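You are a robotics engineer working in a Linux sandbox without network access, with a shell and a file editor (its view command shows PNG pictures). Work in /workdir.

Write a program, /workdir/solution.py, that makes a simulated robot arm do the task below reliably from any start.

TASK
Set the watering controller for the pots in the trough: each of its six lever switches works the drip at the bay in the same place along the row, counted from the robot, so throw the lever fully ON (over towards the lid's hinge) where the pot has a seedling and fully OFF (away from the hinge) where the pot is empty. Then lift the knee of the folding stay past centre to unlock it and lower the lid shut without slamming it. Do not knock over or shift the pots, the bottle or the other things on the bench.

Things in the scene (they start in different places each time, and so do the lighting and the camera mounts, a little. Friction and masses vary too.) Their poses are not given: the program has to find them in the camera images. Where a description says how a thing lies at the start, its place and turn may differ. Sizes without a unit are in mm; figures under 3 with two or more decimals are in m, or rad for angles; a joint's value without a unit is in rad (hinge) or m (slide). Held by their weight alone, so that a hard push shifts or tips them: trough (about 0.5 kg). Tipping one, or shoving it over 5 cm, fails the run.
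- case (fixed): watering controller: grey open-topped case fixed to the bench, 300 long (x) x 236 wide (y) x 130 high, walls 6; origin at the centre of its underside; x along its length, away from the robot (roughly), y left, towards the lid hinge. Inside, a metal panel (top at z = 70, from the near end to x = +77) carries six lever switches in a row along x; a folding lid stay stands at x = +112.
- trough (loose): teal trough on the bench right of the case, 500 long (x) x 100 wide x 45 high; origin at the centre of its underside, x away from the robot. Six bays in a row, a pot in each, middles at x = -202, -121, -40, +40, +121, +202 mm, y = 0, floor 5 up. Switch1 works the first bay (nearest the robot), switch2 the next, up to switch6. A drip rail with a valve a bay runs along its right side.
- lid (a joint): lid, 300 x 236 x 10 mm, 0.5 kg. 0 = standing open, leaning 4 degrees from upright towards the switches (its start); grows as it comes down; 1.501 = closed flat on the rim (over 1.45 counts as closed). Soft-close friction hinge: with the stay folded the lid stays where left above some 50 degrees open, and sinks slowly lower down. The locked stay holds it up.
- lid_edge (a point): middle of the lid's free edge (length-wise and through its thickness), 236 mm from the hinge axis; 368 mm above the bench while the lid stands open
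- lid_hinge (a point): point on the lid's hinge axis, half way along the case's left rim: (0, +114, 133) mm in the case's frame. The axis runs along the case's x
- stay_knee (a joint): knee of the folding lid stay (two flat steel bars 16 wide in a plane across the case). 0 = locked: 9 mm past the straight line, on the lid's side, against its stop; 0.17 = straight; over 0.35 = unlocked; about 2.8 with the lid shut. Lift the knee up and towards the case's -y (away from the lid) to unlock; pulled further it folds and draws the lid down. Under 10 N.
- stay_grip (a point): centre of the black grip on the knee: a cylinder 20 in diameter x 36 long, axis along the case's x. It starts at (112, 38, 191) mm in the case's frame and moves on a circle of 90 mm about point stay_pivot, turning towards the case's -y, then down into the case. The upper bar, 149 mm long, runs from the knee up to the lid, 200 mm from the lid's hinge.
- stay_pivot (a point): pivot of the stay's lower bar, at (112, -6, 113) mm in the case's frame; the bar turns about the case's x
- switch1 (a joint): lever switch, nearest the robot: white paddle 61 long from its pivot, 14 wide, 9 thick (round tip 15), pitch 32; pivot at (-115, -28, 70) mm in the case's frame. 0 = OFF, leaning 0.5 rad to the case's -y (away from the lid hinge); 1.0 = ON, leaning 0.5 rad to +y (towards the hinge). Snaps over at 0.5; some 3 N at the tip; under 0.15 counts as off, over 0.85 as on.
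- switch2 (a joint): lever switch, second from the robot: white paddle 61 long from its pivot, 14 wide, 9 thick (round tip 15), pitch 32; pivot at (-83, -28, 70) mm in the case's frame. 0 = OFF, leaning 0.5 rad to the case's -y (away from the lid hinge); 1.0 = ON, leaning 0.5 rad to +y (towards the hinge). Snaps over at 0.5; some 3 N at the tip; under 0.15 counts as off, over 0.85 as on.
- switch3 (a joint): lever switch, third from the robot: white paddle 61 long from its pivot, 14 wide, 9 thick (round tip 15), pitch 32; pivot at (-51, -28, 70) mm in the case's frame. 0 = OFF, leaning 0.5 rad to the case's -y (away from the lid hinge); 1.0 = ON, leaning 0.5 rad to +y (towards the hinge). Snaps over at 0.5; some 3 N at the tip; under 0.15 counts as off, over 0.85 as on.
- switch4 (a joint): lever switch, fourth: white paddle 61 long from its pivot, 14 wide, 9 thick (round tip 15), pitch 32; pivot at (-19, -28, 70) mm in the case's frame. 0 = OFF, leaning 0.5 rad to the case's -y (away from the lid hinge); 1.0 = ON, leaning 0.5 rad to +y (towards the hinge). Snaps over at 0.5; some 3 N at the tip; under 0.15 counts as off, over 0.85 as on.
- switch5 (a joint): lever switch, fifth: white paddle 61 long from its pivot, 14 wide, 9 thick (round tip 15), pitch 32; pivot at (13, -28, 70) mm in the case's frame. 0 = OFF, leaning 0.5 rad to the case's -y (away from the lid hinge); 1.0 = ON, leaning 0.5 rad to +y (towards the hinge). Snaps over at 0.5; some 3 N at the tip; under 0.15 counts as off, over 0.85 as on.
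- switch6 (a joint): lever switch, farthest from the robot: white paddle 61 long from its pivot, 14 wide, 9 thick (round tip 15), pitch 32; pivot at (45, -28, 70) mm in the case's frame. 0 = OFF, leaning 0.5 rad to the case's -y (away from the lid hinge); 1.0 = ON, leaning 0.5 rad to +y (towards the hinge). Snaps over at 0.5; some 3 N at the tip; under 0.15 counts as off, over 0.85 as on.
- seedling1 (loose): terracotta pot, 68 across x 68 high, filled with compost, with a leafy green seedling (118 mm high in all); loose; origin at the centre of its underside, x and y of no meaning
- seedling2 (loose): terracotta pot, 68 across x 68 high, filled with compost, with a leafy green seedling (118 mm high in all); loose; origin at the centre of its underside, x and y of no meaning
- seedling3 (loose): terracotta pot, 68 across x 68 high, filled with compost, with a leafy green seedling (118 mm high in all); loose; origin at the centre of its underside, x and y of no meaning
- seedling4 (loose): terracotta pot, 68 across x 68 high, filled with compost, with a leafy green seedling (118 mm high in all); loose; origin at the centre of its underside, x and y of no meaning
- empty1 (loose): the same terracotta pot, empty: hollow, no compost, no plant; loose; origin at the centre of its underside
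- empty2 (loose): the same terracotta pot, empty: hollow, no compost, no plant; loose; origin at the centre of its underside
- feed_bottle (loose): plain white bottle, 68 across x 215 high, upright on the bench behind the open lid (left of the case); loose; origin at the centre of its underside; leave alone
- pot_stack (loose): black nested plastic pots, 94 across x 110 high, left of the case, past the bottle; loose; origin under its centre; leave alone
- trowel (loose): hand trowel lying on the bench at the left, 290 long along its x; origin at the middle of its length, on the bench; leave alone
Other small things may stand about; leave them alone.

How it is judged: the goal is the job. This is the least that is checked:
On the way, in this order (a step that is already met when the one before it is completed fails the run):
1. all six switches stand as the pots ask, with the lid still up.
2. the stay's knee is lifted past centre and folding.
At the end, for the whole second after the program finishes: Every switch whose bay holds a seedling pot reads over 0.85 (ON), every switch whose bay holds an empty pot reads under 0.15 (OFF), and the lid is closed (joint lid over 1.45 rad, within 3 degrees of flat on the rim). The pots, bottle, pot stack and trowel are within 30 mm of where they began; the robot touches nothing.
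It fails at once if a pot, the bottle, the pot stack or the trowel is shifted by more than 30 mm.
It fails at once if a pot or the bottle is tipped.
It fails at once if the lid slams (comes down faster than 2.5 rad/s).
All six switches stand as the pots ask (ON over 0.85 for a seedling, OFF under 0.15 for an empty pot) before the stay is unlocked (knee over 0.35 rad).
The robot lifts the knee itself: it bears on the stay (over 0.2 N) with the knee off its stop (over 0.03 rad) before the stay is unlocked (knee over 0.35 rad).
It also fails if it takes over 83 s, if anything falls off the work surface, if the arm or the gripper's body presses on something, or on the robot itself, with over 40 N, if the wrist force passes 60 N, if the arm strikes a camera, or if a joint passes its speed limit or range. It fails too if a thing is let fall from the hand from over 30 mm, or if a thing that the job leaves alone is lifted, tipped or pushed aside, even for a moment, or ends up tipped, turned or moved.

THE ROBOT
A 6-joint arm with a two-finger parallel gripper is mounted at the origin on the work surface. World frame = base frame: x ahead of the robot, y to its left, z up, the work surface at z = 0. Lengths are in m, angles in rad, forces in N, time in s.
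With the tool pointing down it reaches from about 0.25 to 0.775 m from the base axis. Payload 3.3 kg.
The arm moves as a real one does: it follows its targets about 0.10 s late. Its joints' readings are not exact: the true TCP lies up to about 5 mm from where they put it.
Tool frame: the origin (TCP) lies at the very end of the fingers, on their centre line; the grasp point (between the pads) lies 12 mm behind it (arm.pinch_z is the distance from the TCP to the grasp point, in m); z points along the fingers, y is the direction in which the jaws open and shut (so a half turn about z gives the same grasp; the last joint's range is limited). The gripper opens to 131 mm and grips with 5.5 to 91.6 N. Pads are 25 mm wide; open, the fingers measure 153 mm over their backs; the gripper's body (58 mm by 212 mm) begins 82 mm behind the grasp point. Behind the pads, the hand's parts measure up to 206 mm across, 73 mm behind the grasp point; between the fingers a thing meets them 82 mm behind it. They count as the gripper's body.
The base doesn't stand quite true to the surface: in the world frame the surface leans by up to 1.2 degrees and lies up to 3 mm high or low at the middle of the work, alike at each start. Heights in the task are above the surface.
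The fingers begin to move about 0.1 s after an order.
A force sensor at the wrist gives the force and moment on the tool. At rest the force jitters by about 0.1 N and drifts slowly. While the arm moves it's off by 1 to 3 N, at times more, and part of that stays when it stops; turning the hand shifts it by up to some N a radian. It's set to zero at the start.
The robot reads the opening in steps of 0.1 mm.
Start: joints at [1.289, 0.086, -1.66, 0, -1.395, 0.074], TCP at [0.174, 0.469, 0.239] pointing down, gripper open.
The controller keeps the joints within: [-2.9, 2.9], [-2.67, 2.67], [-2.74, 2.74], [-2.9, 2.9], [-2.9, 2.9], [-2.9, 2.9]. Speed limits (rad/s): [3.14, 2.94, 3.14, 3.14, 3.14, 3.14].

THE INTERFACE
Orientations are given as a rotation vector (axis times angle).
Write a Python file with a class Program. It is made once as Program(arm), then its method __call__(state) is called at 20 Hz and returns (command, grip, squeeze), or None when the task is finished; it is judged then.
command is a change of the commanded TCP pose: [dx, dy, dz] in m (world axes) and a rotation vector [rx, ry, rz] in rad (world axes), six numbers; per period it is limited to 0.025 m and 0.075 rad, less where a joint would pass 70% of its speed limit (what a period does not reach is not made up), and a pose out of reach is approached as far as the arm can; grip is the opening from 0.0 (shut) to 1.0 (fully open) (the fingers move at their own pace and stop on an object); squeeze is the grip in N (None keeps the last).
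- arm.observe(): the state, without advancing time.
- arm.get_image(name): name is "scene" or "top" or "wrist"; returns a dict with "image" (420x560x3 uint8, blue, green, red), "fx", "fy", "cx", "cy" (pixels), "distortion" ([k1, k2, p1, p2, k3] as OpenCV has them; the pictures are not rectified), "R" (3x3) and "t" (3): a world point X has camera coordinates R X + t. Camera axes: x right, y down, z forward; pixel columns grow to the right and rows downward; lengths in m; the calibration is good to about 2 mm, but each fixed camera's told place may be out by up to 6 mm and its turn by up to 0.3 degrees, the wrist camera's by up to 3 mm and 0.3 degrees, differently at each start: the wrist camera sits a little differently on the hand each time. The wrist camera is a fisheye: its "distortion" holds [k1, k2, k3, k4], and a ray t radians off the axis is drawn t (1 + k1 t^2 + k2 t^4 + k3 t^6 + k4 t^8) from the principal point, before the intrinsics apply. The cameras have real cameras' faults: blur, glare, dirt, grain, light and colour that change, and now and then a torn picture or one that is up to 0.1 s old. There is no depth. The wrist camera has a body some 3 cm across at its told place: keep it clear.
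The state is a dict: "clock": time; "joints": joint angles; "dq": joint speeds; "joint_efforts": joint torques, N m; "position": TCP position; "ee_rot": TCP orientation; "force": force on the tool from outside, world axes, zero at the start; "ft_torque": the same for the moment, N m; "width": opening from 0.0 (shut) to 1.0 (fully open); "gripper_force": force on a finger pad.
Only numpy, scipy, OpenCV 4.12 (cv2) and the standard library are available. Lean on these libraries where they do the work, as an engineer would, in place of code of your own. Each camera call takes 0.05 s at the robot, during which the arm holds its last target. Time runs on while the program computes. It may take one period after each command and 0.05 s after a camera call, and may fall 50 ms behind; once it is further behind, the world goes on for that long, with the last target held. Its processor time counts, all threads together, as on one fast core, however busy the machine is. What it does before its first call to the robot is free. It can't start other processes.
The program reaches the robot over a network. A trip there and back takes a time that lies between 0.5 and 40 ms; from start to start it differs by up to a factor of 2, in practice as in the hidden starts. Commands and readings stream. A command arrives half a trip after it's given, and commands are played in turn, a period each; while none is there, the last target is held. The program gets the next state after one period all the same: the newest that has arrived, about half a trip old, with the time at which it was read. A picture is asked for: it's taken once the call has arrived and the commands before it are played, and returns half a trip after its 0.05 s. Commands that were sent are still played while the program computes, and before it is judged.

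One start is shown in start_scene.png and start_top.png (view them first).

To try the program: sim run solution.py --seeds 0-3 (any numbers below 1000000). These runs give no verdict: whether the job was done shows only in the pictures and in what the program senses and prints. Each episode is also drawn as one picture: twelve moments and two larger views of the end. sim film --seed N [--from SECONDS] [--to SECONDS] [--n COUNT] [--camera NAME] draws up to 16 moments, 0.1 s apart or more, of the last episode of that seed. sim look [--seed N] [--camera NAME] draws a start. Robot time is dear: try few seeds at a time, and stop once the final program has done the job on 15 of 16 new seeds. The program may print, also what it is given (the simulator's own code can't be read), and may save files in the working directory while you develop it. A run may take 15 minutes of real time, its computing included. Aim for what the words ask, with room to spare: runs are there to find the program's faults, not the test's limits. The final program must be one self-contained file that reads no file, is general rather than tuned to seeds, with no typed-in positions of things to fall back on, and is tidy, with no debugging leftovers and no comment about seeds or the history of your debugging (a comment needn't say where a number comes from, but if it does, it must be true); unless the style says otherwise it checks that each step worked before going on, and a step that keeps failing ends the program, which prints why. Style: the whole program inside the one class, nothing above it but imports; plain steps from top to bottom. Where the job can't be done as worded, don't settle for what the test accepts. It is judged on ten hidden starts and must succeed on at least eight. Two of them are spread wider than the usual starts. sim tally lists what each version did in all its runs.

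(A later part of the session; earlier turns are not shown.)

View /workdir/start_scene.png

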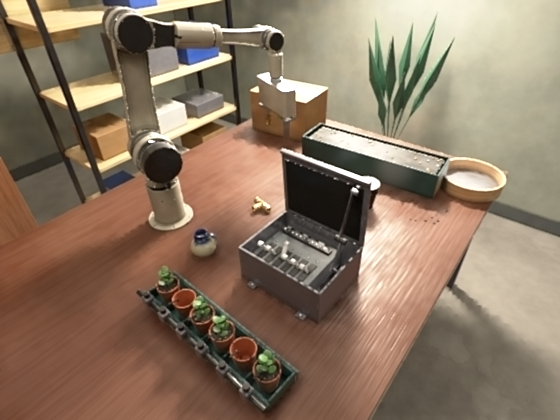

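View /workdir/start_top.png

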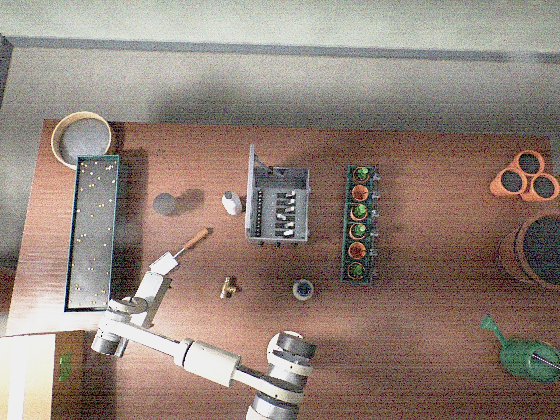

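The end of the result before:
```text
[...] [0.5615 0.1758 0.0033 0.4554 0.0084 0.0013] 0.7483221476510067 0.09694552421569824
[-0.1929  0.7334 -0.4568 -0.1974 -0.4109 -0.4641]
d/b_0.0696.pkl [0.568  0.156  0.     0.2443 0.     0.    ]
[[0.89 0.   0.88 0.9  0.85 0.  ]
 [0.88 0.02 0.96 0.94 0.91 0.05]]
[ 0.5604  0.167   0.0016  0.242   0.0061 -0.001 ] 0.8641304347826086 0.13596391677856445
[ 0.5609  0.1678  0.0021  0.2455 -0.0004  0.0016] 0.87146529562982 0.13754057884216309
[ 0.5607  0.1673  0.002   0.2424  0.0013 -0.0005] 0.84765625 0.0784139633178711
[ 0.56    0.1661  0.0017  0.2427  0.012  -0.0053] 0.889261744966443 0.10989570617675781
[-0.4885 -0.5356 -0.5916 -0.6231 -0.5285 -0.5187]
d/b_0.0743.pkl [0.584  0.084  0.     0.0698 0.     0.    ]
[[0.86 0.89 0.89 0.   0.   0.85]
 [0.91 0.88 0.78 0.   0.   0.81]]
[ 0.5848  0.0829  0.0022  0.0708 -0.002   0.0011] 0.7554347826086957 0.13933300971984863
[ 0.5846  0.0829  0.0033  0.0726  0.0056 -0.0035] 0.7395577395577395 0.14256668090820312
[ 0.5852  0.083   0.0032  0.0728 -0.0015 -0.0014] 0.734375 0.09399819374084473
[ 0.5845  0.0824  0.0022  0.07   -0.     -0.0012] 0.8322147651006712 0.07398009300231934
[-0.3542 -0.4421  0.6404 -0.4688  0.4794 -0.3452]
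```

```bash
cd /workdir; cat > wrap.txt <<'E'

import pickle
_B = Program
class Program(_B):
    def __init__(s, arm):
        super().__init__(arm); s.log=[]; s.pics=[]; s.marks=[]
    def picture(s, cam):
        v=super().picture(cam); s.pics.append((s.state['clock'],cam,{**v,'image':v['image'].astype(np.uint8)})); return v
    def fit_case(s,v):
        r=super().fit_case(v); print('fit',r[0].round(4),round(r[1],2),'moved',(1000*(r[0]-s.case)[:3]).round(0)); return r
    def search_bench(s,*a):
        r=super().search_bench(*a); print('search',r[0][[0,1,3]].round(3),round(r[1],2)); return r
    def switch_contrasts(s,v):
        r=super().switch_contrasts(v); print('t %.1f contrasts'%s.state['clock'],r.round(2)); return r
    def follow(s,p,r,speed,limit=np.inf):
        t=s.state['clock']
        ok=yield from super().follow(p,r,speed,limit)
        s.marks.append((t,s.state['clock'],speed,limit,ok))
        if not ok: print('guard t %.1f limit %g'%(s.state['clock'],limit), (1000*Rotation.from_euler('ZYX',s.case[3:]).inv().apply(s.state['position']-s.case[:3])).round(1))
        return ok
    def __call__(s, st):
        r=super().__call__(st)
        s.log.append((st,s.position,s.opening))
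        if r is None:
            pickle.dump(dict(log=s.log,pics=s.pics,case=s.case,marks=s.marks),open('d/r_%.4f_%.4f.pkl'%tuple(s.pics[0][2]['t'][:2]),'wb'))
            print('file d/r_%.4f_%.4f.pkl'%tuple(s.pics[0][2]['t'][:2]))
        return r
E
cat > lg.py <<'E'
import pickle,sys,numpy as np
from scipy.spatial.transform import Rotation as Ro
np.set_printoptions(precision=1,suppress=True,linewidth=160,formatter={'float':lambda x:'%7.1f'%x})
o=pickle.load(open(sys.argv[1],'rb')); c=o['case']; R=Ro.from_euler('ZYX',c[3:]).inv()
a,b,k=map(float,sys.argv[2:5])
for st,p,w in o['log'][::int(k)]:
    if a<=st['clock']<=b: print('%.2f'%st['clock'],1000*R.apply(st['position']-c[:3]),1000*R.apply(p-st['position']),R.apply(st['force']),'%.1f %.1f'%(st['width']*131,st['gripper_force']))
E
cat solution.py wrap.txt > dev.py; sim run dev.py --seeds 7
```

```text
seed 7: ran (47.09 s, 0.55 s of it while the program computed)
  peaks (forces smoothed over 0.04 s; joint_speed as a share of its limit): {'wrist_N': 16.11, 'joint_speed': 0.32}
  printed:
    search [ 0.58   0.144 -0.035] 0.84
    search [ 0.524 -0.296  0.079] 0.51
    Seedlings in bays [1 3 5 6]
    fit [ 0.5791  0.146   0.0015 -0.0212  0.0048 -0.0019] 0.76 moved [-1.  2.  2.]
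    t 9.0 contrasts [-1.    0.85  0.13 -0.51  0.77 -0.33]
    Throwing switches [1 2 3 6]
    t 23.9 contrasts [ 0.71 -0.72  0.73 -0.53  0.72  0.54]
    guard t 44.9 limit 6 [-39.9 -78.8 143. ]
    Done: switches set, stay folded, lid shut.
    file d/r_0.0208_0.5740.pkl
seed 7 drawn, picture: /workdir/pics/film_12_7.png
1 run
```

View /workdir/pics/film_12_7.png

```bash
cd /workdir; python3 lg.py d/r_0.0208_0.5740.pkl 9 17 2; echo; python3 lg.py d/r_0.0208_0.5740.pkl 26 47 3; python3 -c "
import cv2,numpy as np,pickle
o=pickle.load(open('d/r_0.0208_0.5740.pkl','rb'))
cv2.imwrite('m.png',np.hstack([cv2.resize(v['image'][60:280,170:370],None,fx=3,fy=3) for t,c,v in o['pics'][-3:]]))"
```

View /workdir/m.png

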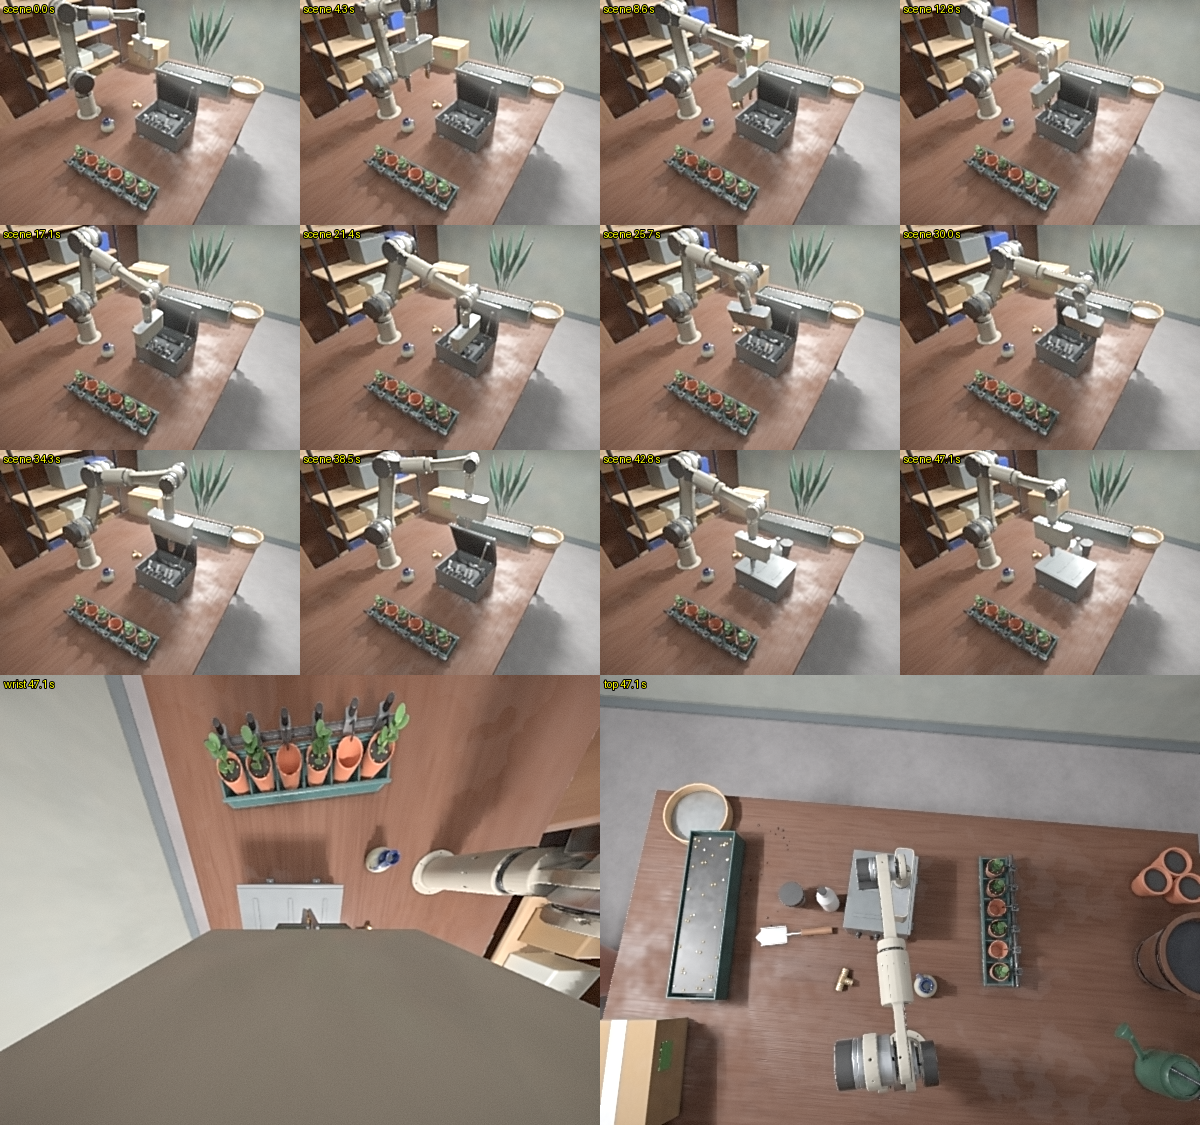

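```text
9.28 [ -124.9   -24.8   190.4] [    0.6    -4.7    -3.4] [   -0.2    -0.6    -0.4] 80.0 0.0
9.38 [ -124.8   -25.1   190.1] [    2.7   -16.4   -11.2] [   -0.8     0.7     0.2] 77.3 0.0
9.47 [ -122.6   -31.8   187.2] [    3.2   -25.5   -18.7] [   -0.7     0.2     0.3] 58.4 0.0
9.57 [ -119.9   -46.4   177.3] [    3.0   -25.2   -18.5] [    0.2     1.0    -0.2] 35.5 0.0
9.68 [ -118.0   -63.0   166.0] [    2.6   -17.3   -13.0] [   -0.2    -0.2    -0.1] 12.3 0.0
9.78 [ -116.1   -76.0   157.3] [    0.8    -5.5    -5.0] [    0.1    -1.8    -1.3] 1.5 0.0
9.88 [ -115.4   -81.3   153.1] [    0.2    -0.1    -0.8] [    0.4    -1.4    -0.5] 0.5 0.0
9.97 [ -115.1   -81.4   152.8] [   -0.1     0.0    -2.3] [    0.1    -0.7    -0.0] 0.5 0.0
10.07 [ -114.7   -81.2   152.5] [   -0.5    -0.2    -7.2] [   -0.3    -0.5     0.1] 0.5 0.0
10.18 [ -114.3   -81.1   150.0] [   -0.8    -0.3   -12.5] [   -0.1    -0.7     0.2] 0.5 0.0
10.28 [ -114.5   -81.0   143.4] [   -0.6    -0.4   -15.1] [   -0.2    -0.5     0.1] 0.5 0.0
10.38 [ -114.9   -81.0   134.1] [   -0.1    -0.3   -15.0] [   -1.1    -1.1     0.2] 0.5 0.0
10.47 [ -115.2   -81.0   124.3] [    0.2    -0.3   -13.0] [   -0.0    -1.2    -0.8] 0.5 0.0
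10.57 [ -115.4   -81.0   115.4] [    0.4    -0.3    -9.3] [   -0.3    -0.8     0.6] 0.5 0.0
10.68 [ -115.4   -81.0   108.7] [    0.4    -0.3    -4.4] [   -0.6    -0.4     0.2] 0.5 0.0
10.78 [ -115.4   -81.0   105.0] [    0.4     0.8    -0.7] [   -0.4    -0.9    -0.3] 0.5 0.0
10.88 [ -115.2   -81.0   104.4] [    0.2     3.9    -0.1] [   -0.2    -0.7    -0.0] 0.5 0.0
10.97 [ -115.0   -80.5   104.4] [    0.0     8.4     0.0] [    0.3    -1.1    -0.3] 0.5 0.0
11.07 [ -115.4   -76.8   104.3] [    0.4    10.6     2.8] [    0.5    -0.7    -0.2] 0.5 0.0
11.18 [ -116.3   -70.9   104.3] [    1.3    11.7     4.9] [   -0.7    -0.5    -0.3] 0.5 0.0
11.28 [ -115.4   -64.1   106.7] [    0.4    12.4     3.9] [   -2.3    -7.3     6.0] 0.5 3.0
11.38 [ -114.6   -56.3   109.1] [   -0.4    11.9     1.8] [   -1.3    -3.4     1.2] 0.5 1.5
11.47 [ -114.5   -48.2   110.7] [   -0.5    10.2    -0.6] [   -0.2    -2.3     1.7] 0.5 0.7
11.57 [ -114.7   -40.7   110.9] [   -0.3     7.6    -1.8] [    0.0    -0.8    -0.2] 0.5 0.0
11.68 [ -115.7   -34.8   109.9] [    0.7     4.8    -1.6] [   -0.0    -0.8     0.1] 0.5 0.0
11.78 [ -116.7   -30.9   108.7] [    1.7     2.0    -0.7] [   -0.4    -0.7    -0.6] 0.5 0.0
11.88 [ -116.4   -28.8   108.1] [    1.4    -0.1    -0.1] [   -0.5    -0.1    -0.4] 0.5 0.0
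11.97 [ -115.8   -28.6   108.1] [    0.8    -1.6    -0.1] [    0.1    -0.5    -0.3] 0.5 0.0
12.07 [ -115.5   -28.6   108.2] [    0.5    -5.3    -0.2] [   -0.0    -0.6    -0.3] 0.5 0.0
12.18 [ -115.2   -29.9   108.2] [    0.1    -4.1     5.4] [   -0.4    -0.5    -0.4] 0.5 0.0
12.28 [ -114.6   -31.8   108.5] [   -0.5    -2.2    19.3] [    1.1    -0.8    -1.5] 0.5 0.0
12.38 [ -116.4   -33.1   116.2] [    1.2    -0.9    27.8] [   -0.7    -0.3    -1.9] 0.5 0.0
12.47 [ -115.5   -33.2   133.1] [    0.2    -0.9    21.4] [   -1.0    -1.5     0.5] 0.5 0.0
12.57 [ -114.0   -32.9   149.1] [   -0.2    -0.5     6.7] [   -0.1    -1.3     0.8] 0.5 0.0
12.68 [ -113.4   -32.8   156.7] [    6.2     4.6    -2.0] [   -0.0    -0.0     1.3] 0.5 0.0
12.78 [ -110.6   -31.9   158.0] [   14.2    11.6    -5.0] [   -1.2    -1.6     0.3] 11.5 0.0
12.88 [ -102.1   -26.6   156.7] [   15.1    13.3    -5.3] [   -1.6    -0.3     0.2] 33.4 0.0
12.97 [  -91.7   -18.5   153.6] [    8.5     7.9    -2.8] [    0.2     0.6     0.4] 47.7 0.0
13.07 [  -84.9   -12.6   150.8] [    1.7     2.0     0.1] [    1.0    -0.3     0.0] 49.7 0.0
13.18 [  -83.8   -10.9   149.9] [    0.5     0.3     0.5] [   -0.5    -0.8     0.1] 50.0 0.0
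13.28 [  -83.7   -10.7   149.9] [    0.5     0.1    -2.6] [   -0.1    -0.9     0.1] 50.0 0.0
13.38 [  -82.2   -10.3   149.9] [   -1.0    -0.3    -8.6] [   -0.0    -1.5     0.4] 50.0 0.0
13.47 [  -80.9    -9.9   148.0] [   -2.2    -0.6   -14.6] [    0.4    -0.7     0.7] 50.0 0.0
13.57 [  -81.3   -10.2   141.6] [   -1.8    -0.3   -16.9] [    0.1    -0.9     0.1] 50.0 0.0
13.68 [  -82.1   -10.7   131.8] [   -1.0     0.2   -15.6] [   -0.0    -1.7    -0.6] 50.0 0.0
13.78 [  -82.6   -11.1   121.8] [   -0.4     0.6   -12.6] [    0.2    -0.9    -0.1] 50.0 0.0
13.88 [  -82.9   -11.0   113.2] [   -0.1     0.5    -8.7] [   -0.6    -0.3    -1.0] 50.0 0.0
13.97 [  -83.1   -10.7   107.0] [    0.1     0.3    -4.1] [    0.2    -0.4    -1.0] 50.0 0.0
14.07 [  -83.1   -10.6   103.7] [    0.1    -1.0    -0.8] [   -0.2    -0.8    -0.5] 50.0 0.0
14.18 [  -83.1   -10.5   103.1] [    0.1    -4.3    -0.2] [   -0.0    -0.9    -0.2] 50.0 0.0
14.28 [  -83.4   -10.9   102.7] [    0.4    -8.9     0.3] [   -0.5    -0.2     0.2] 50.0 0.0
14.38 [  -83.8   -14.6   101.6] [    0.8   -11.0     4.1] [    0.4    -0.4    -0.7] 50.0 0.0
14.47 [  -83.1   -20.2   102.3] [    0.1   -12.4     5.6] [   -5.0     6.2     4.2] 50.0 3.6
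14.57 [  -83.0   -25.9   105.5] [   -0.0   -14.3     3.7] [   -3.9     4.7     2.9] 50.1 2.5
14.68 [  -82.0   -33.1   108.2] [   -1.0   -14.3     1.3] [   -2.4     3.0     3.1] 50.1 1.8
14.78 [  -81.7   -41.1   109.4] [   -1.3   -12.7    -0.6] [   -0.2     1.0     2.0] 50.0 0.8
14.88 [  -82.3   -49.1   109.1] [   -0.7    -9.7    -1.3] [    0.1    -0.5     0.7] 50.0 0.0
14.97 [  -82.8   -55.8   108.2] [   -0.2    -6.1    -1.3] [   -0.1    -1.7     0.3] 50.0 0.0
15.07 [  -83.3   -60.1   107.3] [    0.3    -2.8    -0.7] [    0.3    -0.9     0.1] 50.0 0.0
15.18 [  -83.5   -62.4   106.8] [    0.5    -0.5    -0.2] [    0.2    -0.5    -0.5] 50.0 0.0
15.28 [  -83.5   -62.8   106.8] [    0.5     1.1    -0.2] [   -0.1    -0.6    -0.3] 50.0 0.0
15.38 [  -83.5   -62.8   106.8] [    0.5     4.9    -0.3] [   -0.2    -0.6    -0.2] 50.0 0.0
15.47 [  -83.7   -61.7   106.9] [    0.7     3.8     5.4] [   -0.0    -0.4    -0.3] 50.0 0.0
15.57 [  -84.1   -59.7   107.2] [    1.0     1.8    19.2] [   -0.3    -0.7    -1.2] 50.0 0.0
15.68 [  -85.8   -59.4   115.0] [    2.6     1.4    27.6] [   -1.1    -0.7    -2.3] 50.0 0.0
15.78 [  -84.3   -58.8   132.1] [    1.1     0.9    21.1] [    1.7    -0.9     0.2] 50.0 0.0
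15.88 [  -82.8   -58.4   148.1] [    0.8    -0.5     6.4] [    0.2    -0.1     1.6] 50.0 0.0
15.97 [  -81.9   -58.1   155.7] [    8.5    -7.1    -1.8] [   -0.9    -0.6     1.4] 50.0 0.0
16.07 [  -78.8   -59.3   157.3] [   17.7   -14.9    -4.3] [   -2.1    -0.1     0.3] 38.9 0.0
16.18 [  -68.3   -66.6   156.4] [   15.8   -13.9    -4.1] [   -1.0     0.1     1.1] 17.1 0.0
16.27 [  -56.3   -75.7   154.0] [    5.0    -5.7    -1.7] [    1.4    -0.5    -0.7] 2.4 0.0
16.38 [  -50.8   -80.9   151.7] [   -0.5    -0.6     0.5] [    0.7    -1.4    -0.3] 0.5 0.0
16.48 [  -50.8   -81.6   151.4] [   -0.4     0.2    -0.7] [   -0.1    -0.9    -0.5] 0.5 0.0
16.57 [  -50.8   -81.6   151.4] [   -0.4     0.2    -5.4] [    0.1    -0.6     0.2] 0.5 0.0
16.68 [  -50.9   -81.6   150.8] [   -0.2     0.2   -11.8] [    0.4    -0.3     0.9] 0.5 0.0
16.77 [  -50.0   -81.7   146.6] [   -1.1     0.3   -16.1] [    0.6    -0.7     0.0] 0.5 0.0
16.88 [  -50.4   -81.9   138.1] [   -0.7     0.6   -16.4] [    0.1    -1.6     0.0] 0.5 0.0
16.98 [  -50.9   -82.2   128.0] [   -0.2     0.8   -14.2] [   -0.4    -0.6    -0.7] 0.5 0.0

26.12 [   -0.7   -98.9   248.9] [    9.1     8.2    -0.6] [   -1.2    -1.8    -0.5] 75.0 0.0
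26.27 [    6.4   -93.4   249.2] [   24.6    28.0    -5.4] [   -2.9    -3.0    -0.3] 75.0 0.0
26.43 [   28.3   -69.0   245.2] [   32.8    37.2    -7.5] [   -2.2    -0.8     0.6] 75.0 0.0
26.57 [   58.1   -35.6   238.7] [   31.7    35.8    -6.7] [    0.8    -0.6    -1.1] 75.0 0.0
26.73 [   87.9    -2.8   232.1] [   20.3    23.6    -3.8] [   -0.1    -0.7    -0.4] 75.0 0.0
26.88 [  108.5    19.6   227.1] [    3.5     5.5     0.4] [    0.6     0.1     0.4] 75.0 0.0
27.02 [  112.6    25.4   225.8] [   -0.6    -0.3     1.5] [   -0.8    -0.7     0.7] 75.0 0.0
27.18 [  112.4    25.0   225.8] [   -0.4     1.5    -2.3] [   -1.1    -1.0    -0.3] 75.0 0.0
27.32 [  111.7    26.1   224.9] [    0.3     3.2    -9.1] [   -1.2    -1.2     0.6] 75.0 0.0
27.48 [  111.9    29.2   218.4] [    0.1     3.7   -12.6] [   -1.1    -0.7    -0.2] 75.0 0.0
27.62 [  112.2    32.9   210.2] [   -0.2     3.8   -14.7] [   -0.5    -1.4     0.4] 75.0 0.0
27.77 [  112.1    36.5   197.9] [   -0.1     3.4   -11.1] [   -1.0    -0.8    -0.5] 75.0 0.0
27.93 [  111.9    39.4   187.6] [    0.1     2.4    -6.0] [   -0.4    -1.4    -1.1] 75.0 0.0
28.07 [  112.0    41.3   182.1] [    0.0     0.9    -1.5] [   -1.0    -0.9    -0.4] 75.0 0.0
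28.23 [  112.1    42.1   181.0] [   -0.1     0.0    -0.4] [   -1.0    -0.7     0.1] 75.0 0.0
28.38 [  112.1    42.3   181.0] [   -0.1    -0.1    -0.4] [   -0.7    -0.8     0.0] 75.0 0.0
28.52 [  112.1    42.3   181.0] [   -0.1    -0.2    -0.4] [   -0.9    -0.8     0.1] 72.3 0.0
28.68 [  112.1    42.4   181.0] [   -0.1    -0.2    -0.4] [   -0.9    -0.7    -0.1] 42.1 0.0
28.82 [  112.7    42.4   181.0] [   -0.7    -0.3    -0.4] [   -3.9    -2.1     2.2] 35.9 15.0
28.98 [  112.7    42.4   181.0] [   -0.7    -0.6    -0.3] [   -3.9    -2.3     2.0] 35.9 15.0
29.12 [  112.7    42.4   181.0] [   -0.8    -1.5     0.2] [   -4.0    -2.3     2.0] 35.9 15.0
29.27 [  112.7    42.4   181.0] [   -0.8    -3.0     1.1] [   -1.8    -1.8     1.6] 35.9 15.0
29.43 [  112.6    42.3   181.1] [   -0.7    -5.0     2.1] [    3.5     1.3     1.2] 35.9 15.0
29.57 [  112.6    41.5   181.4] [   -0.3    -6.9     3.3] [    5.6     6.2     5.6] 35.9 15.0
29.73 [  112.6    39.9   182.2] [    0.2    -8.5     4.5] [    6.2     6.5     5.5] 36.0 15.0
29.88 [  112.6    36.6   183.8] [    0.6    -8.9     4.8] [    4.4     5.3     4.5] 36.0 15.0
30.02 [  112.6    32.8   185.4] [    0.8    -9.3     4.9] [    4.0     5.1     5.0] 36.0 15.0
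30.18 [  112.5    28.5   187.0] [    1.0    -9.7     4.9] [    2.8     4.4     4.7] 36.0 15.0
30.32 [  112.5    23.9   188.4] [    1.0    -9.9     4.8] [    2.3     4.4     4.5] 36.0 15.0
30.48 [  112.5    19.0   189.7] [    1.1   -10.1     4.5] [    2.5     4.3     4.8] 36.0 15.0
30.62 [  112.5    13.8   190.7] [    1.1   -10.2     4.2] [    2.4     4.6     4.3] 36.0 15.0
30.77 [  112.5     8.6   191.4] [    1.2   -10.1     3.8] [    0.6     3.6     3.2] 36.0 15.0
30.93 [  112.4     2.1   192.1] [    1.2    -8.7     2.9] [    1.8     2.7    -5.1] 36.0 15.0
31.07 [  112.4    -5.2   192.5] [    1.2    -6.2     1.0] [   -1.7     2.8   -14.9] 36.0 15.0
31.23 [  112.5   -10.4   192.4] [    1.0    -5.5    -0.8] [   -6.5     3.7   -10.8] 36.0 15.0
31.38 [  112.4   -15.0   192.0] [    0.8    -5.1    -1.8] [   -3.9     4.3    -7.0] 36.0 15.0
31.52 [  112.4   -19.3   191.4] [    0.9    -4.4    -2.6] [   -0.9     3.9    -5.6] 36.0 15.0
31.68 [  112.4   -23.2   190.6] [    0.7    -3.5    -2.6] [   -5.4     2.5     0.3] 36.0 15.0
31.82 [  112.4   -26.5   189.8] [    0.6    -2.7    -2.5] [   -4.8     3.0     0.3] 36.0 15.0
31.98 [  112.4   -29.1   189.1] [    0.5    -1.9    -2.4] [   -5.0     2.4     1.0] 36.0 15.0
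32.12 [  112.4   -31.0   188.4] [    0.4    -1.2    -2.2] [   -5.1     1.8     3.1] 36.0 15.0
32.27 [  112.4   -32.4   188.0] [    0.1    -0.4    -2.0] [   -5.5     1.4     3.7] 36.0 15.0
32.42 [  112.4   -33.0   187.7] [    0.0     0.2    -1.7] [   -5.8     0.6     5.7] 35.9 15.0
32.58 [  112.4   -33.1   187.7] [    0.1     0.3    -1.7] [   -5.6     0.5     5.6] 35.9 15.0
32.73 [  112.4   -33.1   187.7] [    0.1     0.3    -1.7] [   -5.7     0.7     5.5] 35.9 15.0
32.88 [  113.4   -33.3   187.5] [   -0.9     0.5    -1.4] [   -0.6    -0.6    -0.5] 47.0 0.0
33.02 [  113.2   -33.4   187.2] [   -0.7     0.6    -1.2] [   -0.9    -0.7    -0.2] 72.5 0.0
33.17 [  113.1   -33.4   187.1] [   -0.7     0.6    -1.1] [   -0.9    -0.5    -0.4] 74.9 0.0
33.33 [  113.1   -33.4   187.1] [   -0.7    -1.4     4.3] [   -0.9    -0.7    -0.3] 75.0 0.0
33.48 [  112.0   -34.3   188.2] [    0.5    -8.8    26.0] [    0.1    -0.2    -2.6] 75.0 0.0
33.62 [  111.4   -41.5   209.6] [    1.1   -10.0    27.3] [   -1.9    -0.9    -0.6] 75.0 0.0
33.77 [  113.3   -50.3   235.4] [   -1.4    -3.3     8.3] [   -1.2    -1.0     1.7] 75.0 0.0
33.92 [  112.4   -54.1   243.9] [   -9.5    -2.4    19.2] [   -0.6    -0.0    -2.3] 72.3 0.0
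34.08 [  102.7   -60.1   259.1] [  -17.3    -2.1    41.7] [   -0.6    -0.9    -3.1] 42.1 0.0
34.23 [   85.7   -65.1   297.0] [  -21.6    -3.9    49.6] [   -0.2    -1.0     0.7] 7.9 0.0
34.38 [   64.9   -71.4   344.2] [  -20.2    -3.8    44.1] [   -1.2    -0.2    -0.1] 0.5 0.0
34.52 [   45.7   -77.2   387.3] [  -13.3    -2.0    27.3] [   -1.5    -1.7     1.0] 0.5 0.0
34.67 [   33.5   -80.7   415.0] [   -3.9     2.2     4.9] [   -2.0    -0.4     1.8] 0.5 0.0
34.83 [   30.1   -79.1   421.1] [   -7.5    20.9    -1.2] [   -1.1    -2.5    -1.3] 0.5 0.0
34.98 [   23.2   -60.3   420.8] [  -14.3    42.3    -1.2] [    0.2    -2.3     1.5] 0.5 0.0
35.12 [    8.5   -21.4   420.5] [  -16.6    53.6    -1.3] [    0.2    -1.4     0.4] 0.5 0.0
35.27 [   -8.4    28.2   420.8] [  -16.0    52.1    -1.9] [   -0.7    -2.1    -0.7] 0.5 0.0
35.42 [  -26.1    76.0   420.8] [  -10.1    38.8    -2.2] [   -1.2    -1.3    -0.4] 0.5 0.0
35.58 [  -37.6   111.7   421.3] [   -2.8    15.5    -2.8] [   -2.2     1.7    -0.1] 0.5 0.0
35.73 [  -40.9   126.4   420.3] [    0.5     0.8    -1.8] [   -1.7     0.6     0.2] 0.5 0.0
35.88 [  -40.5   127.0   419.3] [    0.1     0.2    -7.5] [   -0.9    -0.7    -0.1] 0.5 0.0
36.02 [  -39.9   127.6   413.3] [   -0.4    -0.4   -19.3] [   -1.3    -0.5    -0.1] 0.5 0.0
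36.17 [  -39.9   127.8   393.3] [   -0.2    -0.5   -22.3] [   -1.0    -1.7     0.6] 0.5 0.0
36.33 [  -40.2   127.6   370.9] [    0.2    -0.2   -20.2] [   -0.7    -1.2     0.1] 0.5 0.0
36.48 [  -40.6   127.4   350.2] [    0.6     0.0   -10.3] [   -0.7    -1.4    -0.3] 0.5 0.0
36.62 [  -40.5   127.4   339.1] [    0.5    -0.3    -0.0] [   -1.3    -1.1    -1.0] 0.5 0.0
36.77 [  -40.2   127.8   339.1] [    0.2    -1.7    -0.1] [   -1.1    -0.7     0.2] 0.5 0.0
36.92 [  -40.1   127.5   340.0] [    0.1    -3.3    -1.0] [   -0.9    -0.3     0.0] 0.5 0.0
37.08 [  -40.1   125.1   339.6] [    0.1    -3.7    -0.7] [   -0.4    -1.4     0.1] 0.5 0.0
37.23 [  -40.0   121.9   339.4] [   -0.0    -4.2    -0.6] [   -0.5    -0.7     0.0] 0.5 0.0
37.38 [  -39.9   118.1   339.3] [   -0.1    -4.8    -0.7] [   -0.7    -0.2    -0.4] 0.5 0.0
37.52 [  -39.9   113.6   339.1] [   -0.1    -5.6    -0.9] [   -1.2    -0.1    -0.4] 0.5 0.0
37.67 [  -39.9   108.3   338.7] [   -0.1    -6.4    -1.1] [   -0.6    -0.5     0.3] 0.5 0.0
37.83 [  -39.9   102.2   338.0] [   -0.1    -7.2    -1.4] [   -0.6    -0.3    -0.2] 0.5 0.0
37.98 [  -39.9    95.5   337.1] [   -0.1    -7.9    -1.7] [   -0.9    -0.7     0.5] 0.5 0.0
38.12 [  -39.9    88.1   335.8] [   -0.1    -8.5    -2.2] [   -0.5    -0.1     0.1] 0.5 0.0
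38.27 [  -40.0    80.1   334.1] [   -0.0    -9.1    -2.7] [   -0.9    -0.3     0.7] 0.5 0.0
38.42 [  -40.0    71.9   332.0] [   -0.0    -9.8    -3.3] [   -1.2     0.7     0.9] 0.5 0.7
38.58 [  -40.0    62.8   329.3] [   -0.0   -10.0    -4.0] [   -0.4     0.4     1.0] 0.5 0.6
38.73 [  -40.0    53.4   326.0] [   -0.0   -10.2    -4.5] [   -0.2    -0.1     2.2] 0.5 0.6
38.88 [  -40.0    43.9   322.0] [   -0.0   -10.3    -5.1] [   -1.1     0.1     0.8] 0.5 0.5
39.02 [  -40.0    34.2   317.4] [    0.0   -10.4    -5.7] [   -0.2    -0.3     1.2] 0.5 0.4
39.17 [  -40.0    24.5   312.1] [    0.0   -10.3    -6.4] [   -0.3     0.1     1.8] 0.5 0.3
39.33 [  -40.1    14.9   306.2] [    0.1   -10.2    -7.0] [   -0.7     0.1     0.7] 0.5 0.2
39.48 [  -40.1     5.5   299.7] [    0.1   -10.0    -7.6] [   -1.1    -0.7     0.3] 0.5 0.1
39.62 [  -40.0    -3.9   292.6] [   -0.0    -9.4    -8.2] [   -1.4    -1.1     0.3] 0.5 0.0
39.77 [  -39.9   -12.8   285.0] [   -0.1    -8.8    -8.7] [   -0.8    -1.8     0.6] 0.5 0.0
39.92 [  -39.9   -21.2   276.8] [   -0.1    -8.3    -9.2] [   -1.1    -1.1     0.5] 0.5 0.0
40.08 [  -39.9   -29.0   268.3] [   -0.1    -7.7    -9.5] [   -0.5    -0.9     1.2] 0.5 0.0
40.23 [  -39.9   -36.2   259.5] [   -0.1    -7.1    -9.7] [   -0.5    -0.2     1.0] 0.5 0.0
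40.38 [  -39.9   -42.9   250.4] [   -0.1    -6.4    -9.8] [   -0.3    -2.0     0.1] 0.5 0.0
40.52 [  -39.9   -48.9   241.3] [   -0.1    -5.7    -9.9] [   -0.5    -1.3    -0.5] 0.5 0.0
40.67 [  -39.9   -54.2   232.6] [   -0.1    -5.0   -10.4] [   -1.4    -0.8     0.2] 0.5 0.0
40.83 [  -39.8   -58.8   224.6] [   -0.2    -4.4   -11.1] [   -0.7    -0.5    -0.4] 0.5 0.0
40.98 [  -39.6   -62.8   216.3] [   -0.4    -3.8   -11.5] [   -0.6    -0.7    -0.3] 0.5 0.0
41.12 [  -39.8   -66.2   206.5] [   -0.2    -3.2    -9.8] [   -0.4    -1.1     0.2] 0.5 0.0
41.27 [  -39.9   -69.1   197.6] [   -0.1    -2.7    -8.5] [   -0.6    -0.8     1.0] 0.5 0.0
41.42 [  -39.9   -71.4   189.8] [   -0.1    -2.2    -7.8] [   -0.8    -1.1     0.5] 0.5 0.0
41.58 [  -39.9   -73.3   182.7] [   -0.1    -1.8    -7.1] [   -1.6    -0.9    -0.2] 0.5 0.0
41.73 [  -39.9   -74.8   176.2] [   -0.1    -1.4    -6.4] [   -0.5    -0.7    -0.1] 0.5 0.0
41.88 [  -39.9   -76.0   170.4] [   -0.1    -1.1    -5.6] [   -0.5    -0.8    -0.4] 0.5 0.0
42.02 [  -39.9   -76.9   165.4] [   -0.1    -0.8    -4.8] [   -1.0    -0.9    -0.4] 0.5 0.0
42.17 [  -39.9   -77.5   161.2] [   -0.1    -0.6    -3.9] [   -1.0    -1.5     0.1] 0.5 0.0
42.33 [  -39.9   -77.9   157.9] [   -0.1    -0.4    -3.0] [   -0.5    -1.1    -0.4] 0.5 0.0
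42.48 [  -39.9   -78.2   155.3] [   -0.1    -0.3    -2.2] [   -1.1    -0.6    -0.2] 0.5 0.0
42.62 [  -39.9   -78.4   153.7] [   -0.1    -0.2    -1.3] [   -0.7    -0.4    -0.1] 0.5 0.0
42.77 [  -39.9   -78.5   152.9] [   -0.1    -0.2    -0.5] [   -1.0    -0.6    -0.1] 0.5 0.0
42.92 [  -39.9   -78.5   152.9] [   -0.1    -0.1    -0.5] [   -1.0    -0.8    -0.1] 0.5 0.0
43.08 [  -39.9   -78.5   152.9] [   -0.1    -0.1    -0.5] [   -0.9    -0.8     0.1] 0.5 0.0
43.23 [  -39.9   -78.5   152.9] [   -0.1    -0.1    -0.5] [   -1.1    -0.6     0.0] 0.5 0.0
43.38 [  -39.9   -78.5   152.9] [   -0.1    -0.2    -0.7] [   -1.0    -0.8    -0.0] 0.5 0.0
43.52 [  -39.8   -78.5   152.9] [   -0.2    -0.2    -1.0] [   -0.7    -0.9    -0.0] 0.5 0.0
43.67 [  -39.9   -78.5   152.3] [   -0.1    -0.2    -1.1] [   -1.1    -0.4    -0.7] 0.5 0.0
43.83 [  -39.9   -78.5   151.6] [   -0.1    -0.2    -1.2] [   -0.8    -0.5    -0.1] 0.5 0.0
43.98 [  -39.9   -78.5   150.8] [   -0.1    -0.2    -1.4] [   -1.0    -0.6    -0.4] 0.5 0.0
44.12 [  -39.9   -78.5   149.9] [   -0.1    -0.3    -1.6] [   -1.0    -1.0     0.2] 0.5 0.0
44.27 [  -39.9   -78.7   148.7] [   -0.1    -0.1    -1.8] [   -0.7    -0.9     0.0] 0.5 0.0
44.42 [  -39.9   -78.8   147.5] [   -0.1    -0.1    -1.9] [   -0.8    -0.5     0.4] 0.5 0.0
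44.58 [  -39.9   -78.8   146.1] [   -0.1    -0.1    -2.0] [   -0.6    -0.7     0.1] 0.5 0.0
44.73 [  -39.9   -78.8   144.5] [   -0.1    -0.2    -2.1] [   -0.9    -0.8    -0.3] 0.5 0.0
44.88 [  -39.9   -78.8   143.0] [   -0.1    -0.2    -0.2] [   -2.3    -0.3     8.2] 0.5 4.3
45.02 [  -39.9   -78.8   143.0] [   -0.2    -0.3    20.0] [   -2.9    -0.6    11.1] 0.5 5.6
45.17 [  -43.4   -79.6   154.9] [    3.2     0.5    42.6] [    0.2    -0.5    -2.6] 0.5 0.0
45.33 [  -41.6   -79.2   190.0] [    1.2     0.0    38.8] [   -1.0    -0.1     0.0] 0.5 0.0
45.48 [  -40.3   -79.0   223.1] [   -0.1    -0.2    18.3] [   -0.9    -1.9     1.0] 0.5 0.0
45.62 [  -39.9   -78.9   238.4] [   -0.6    -0.3     3.0] [   -0.6    -1.3     1.2] 0.5 0.0
45.77 [  -40.8   -79.1   239.5] [    0.3    -0.1     1.9] [   -0.6    -0.4    -0.3] 0.5 0.0
```

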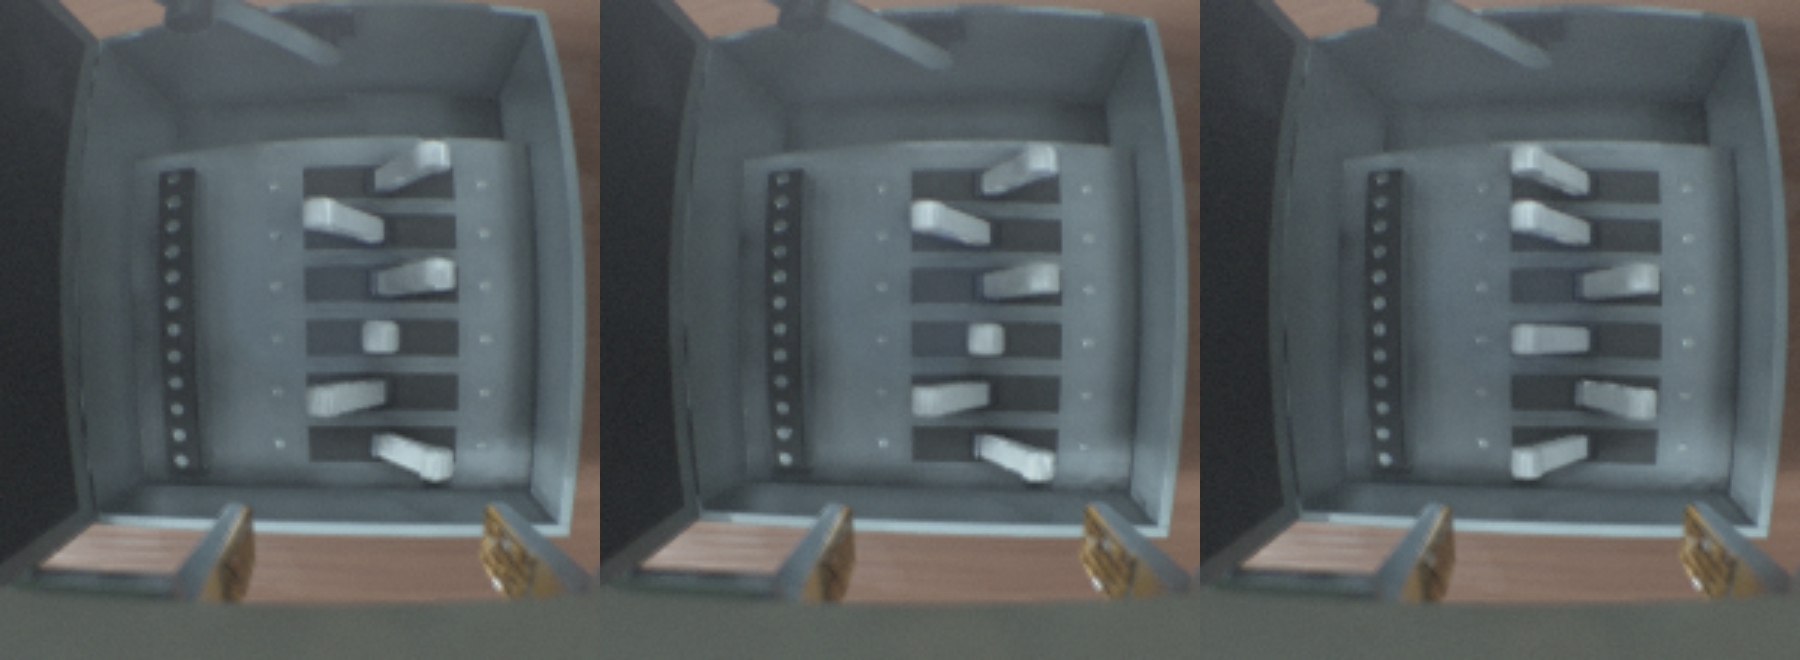

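```bash
cd /workdir; sim film --seed 7 --from 39.2 --to 42.2 --n 16 --camera scene
```

```text
picture: /workdir/pics/part_0_7.png
```

View /workdir/pics/part_0_7.png

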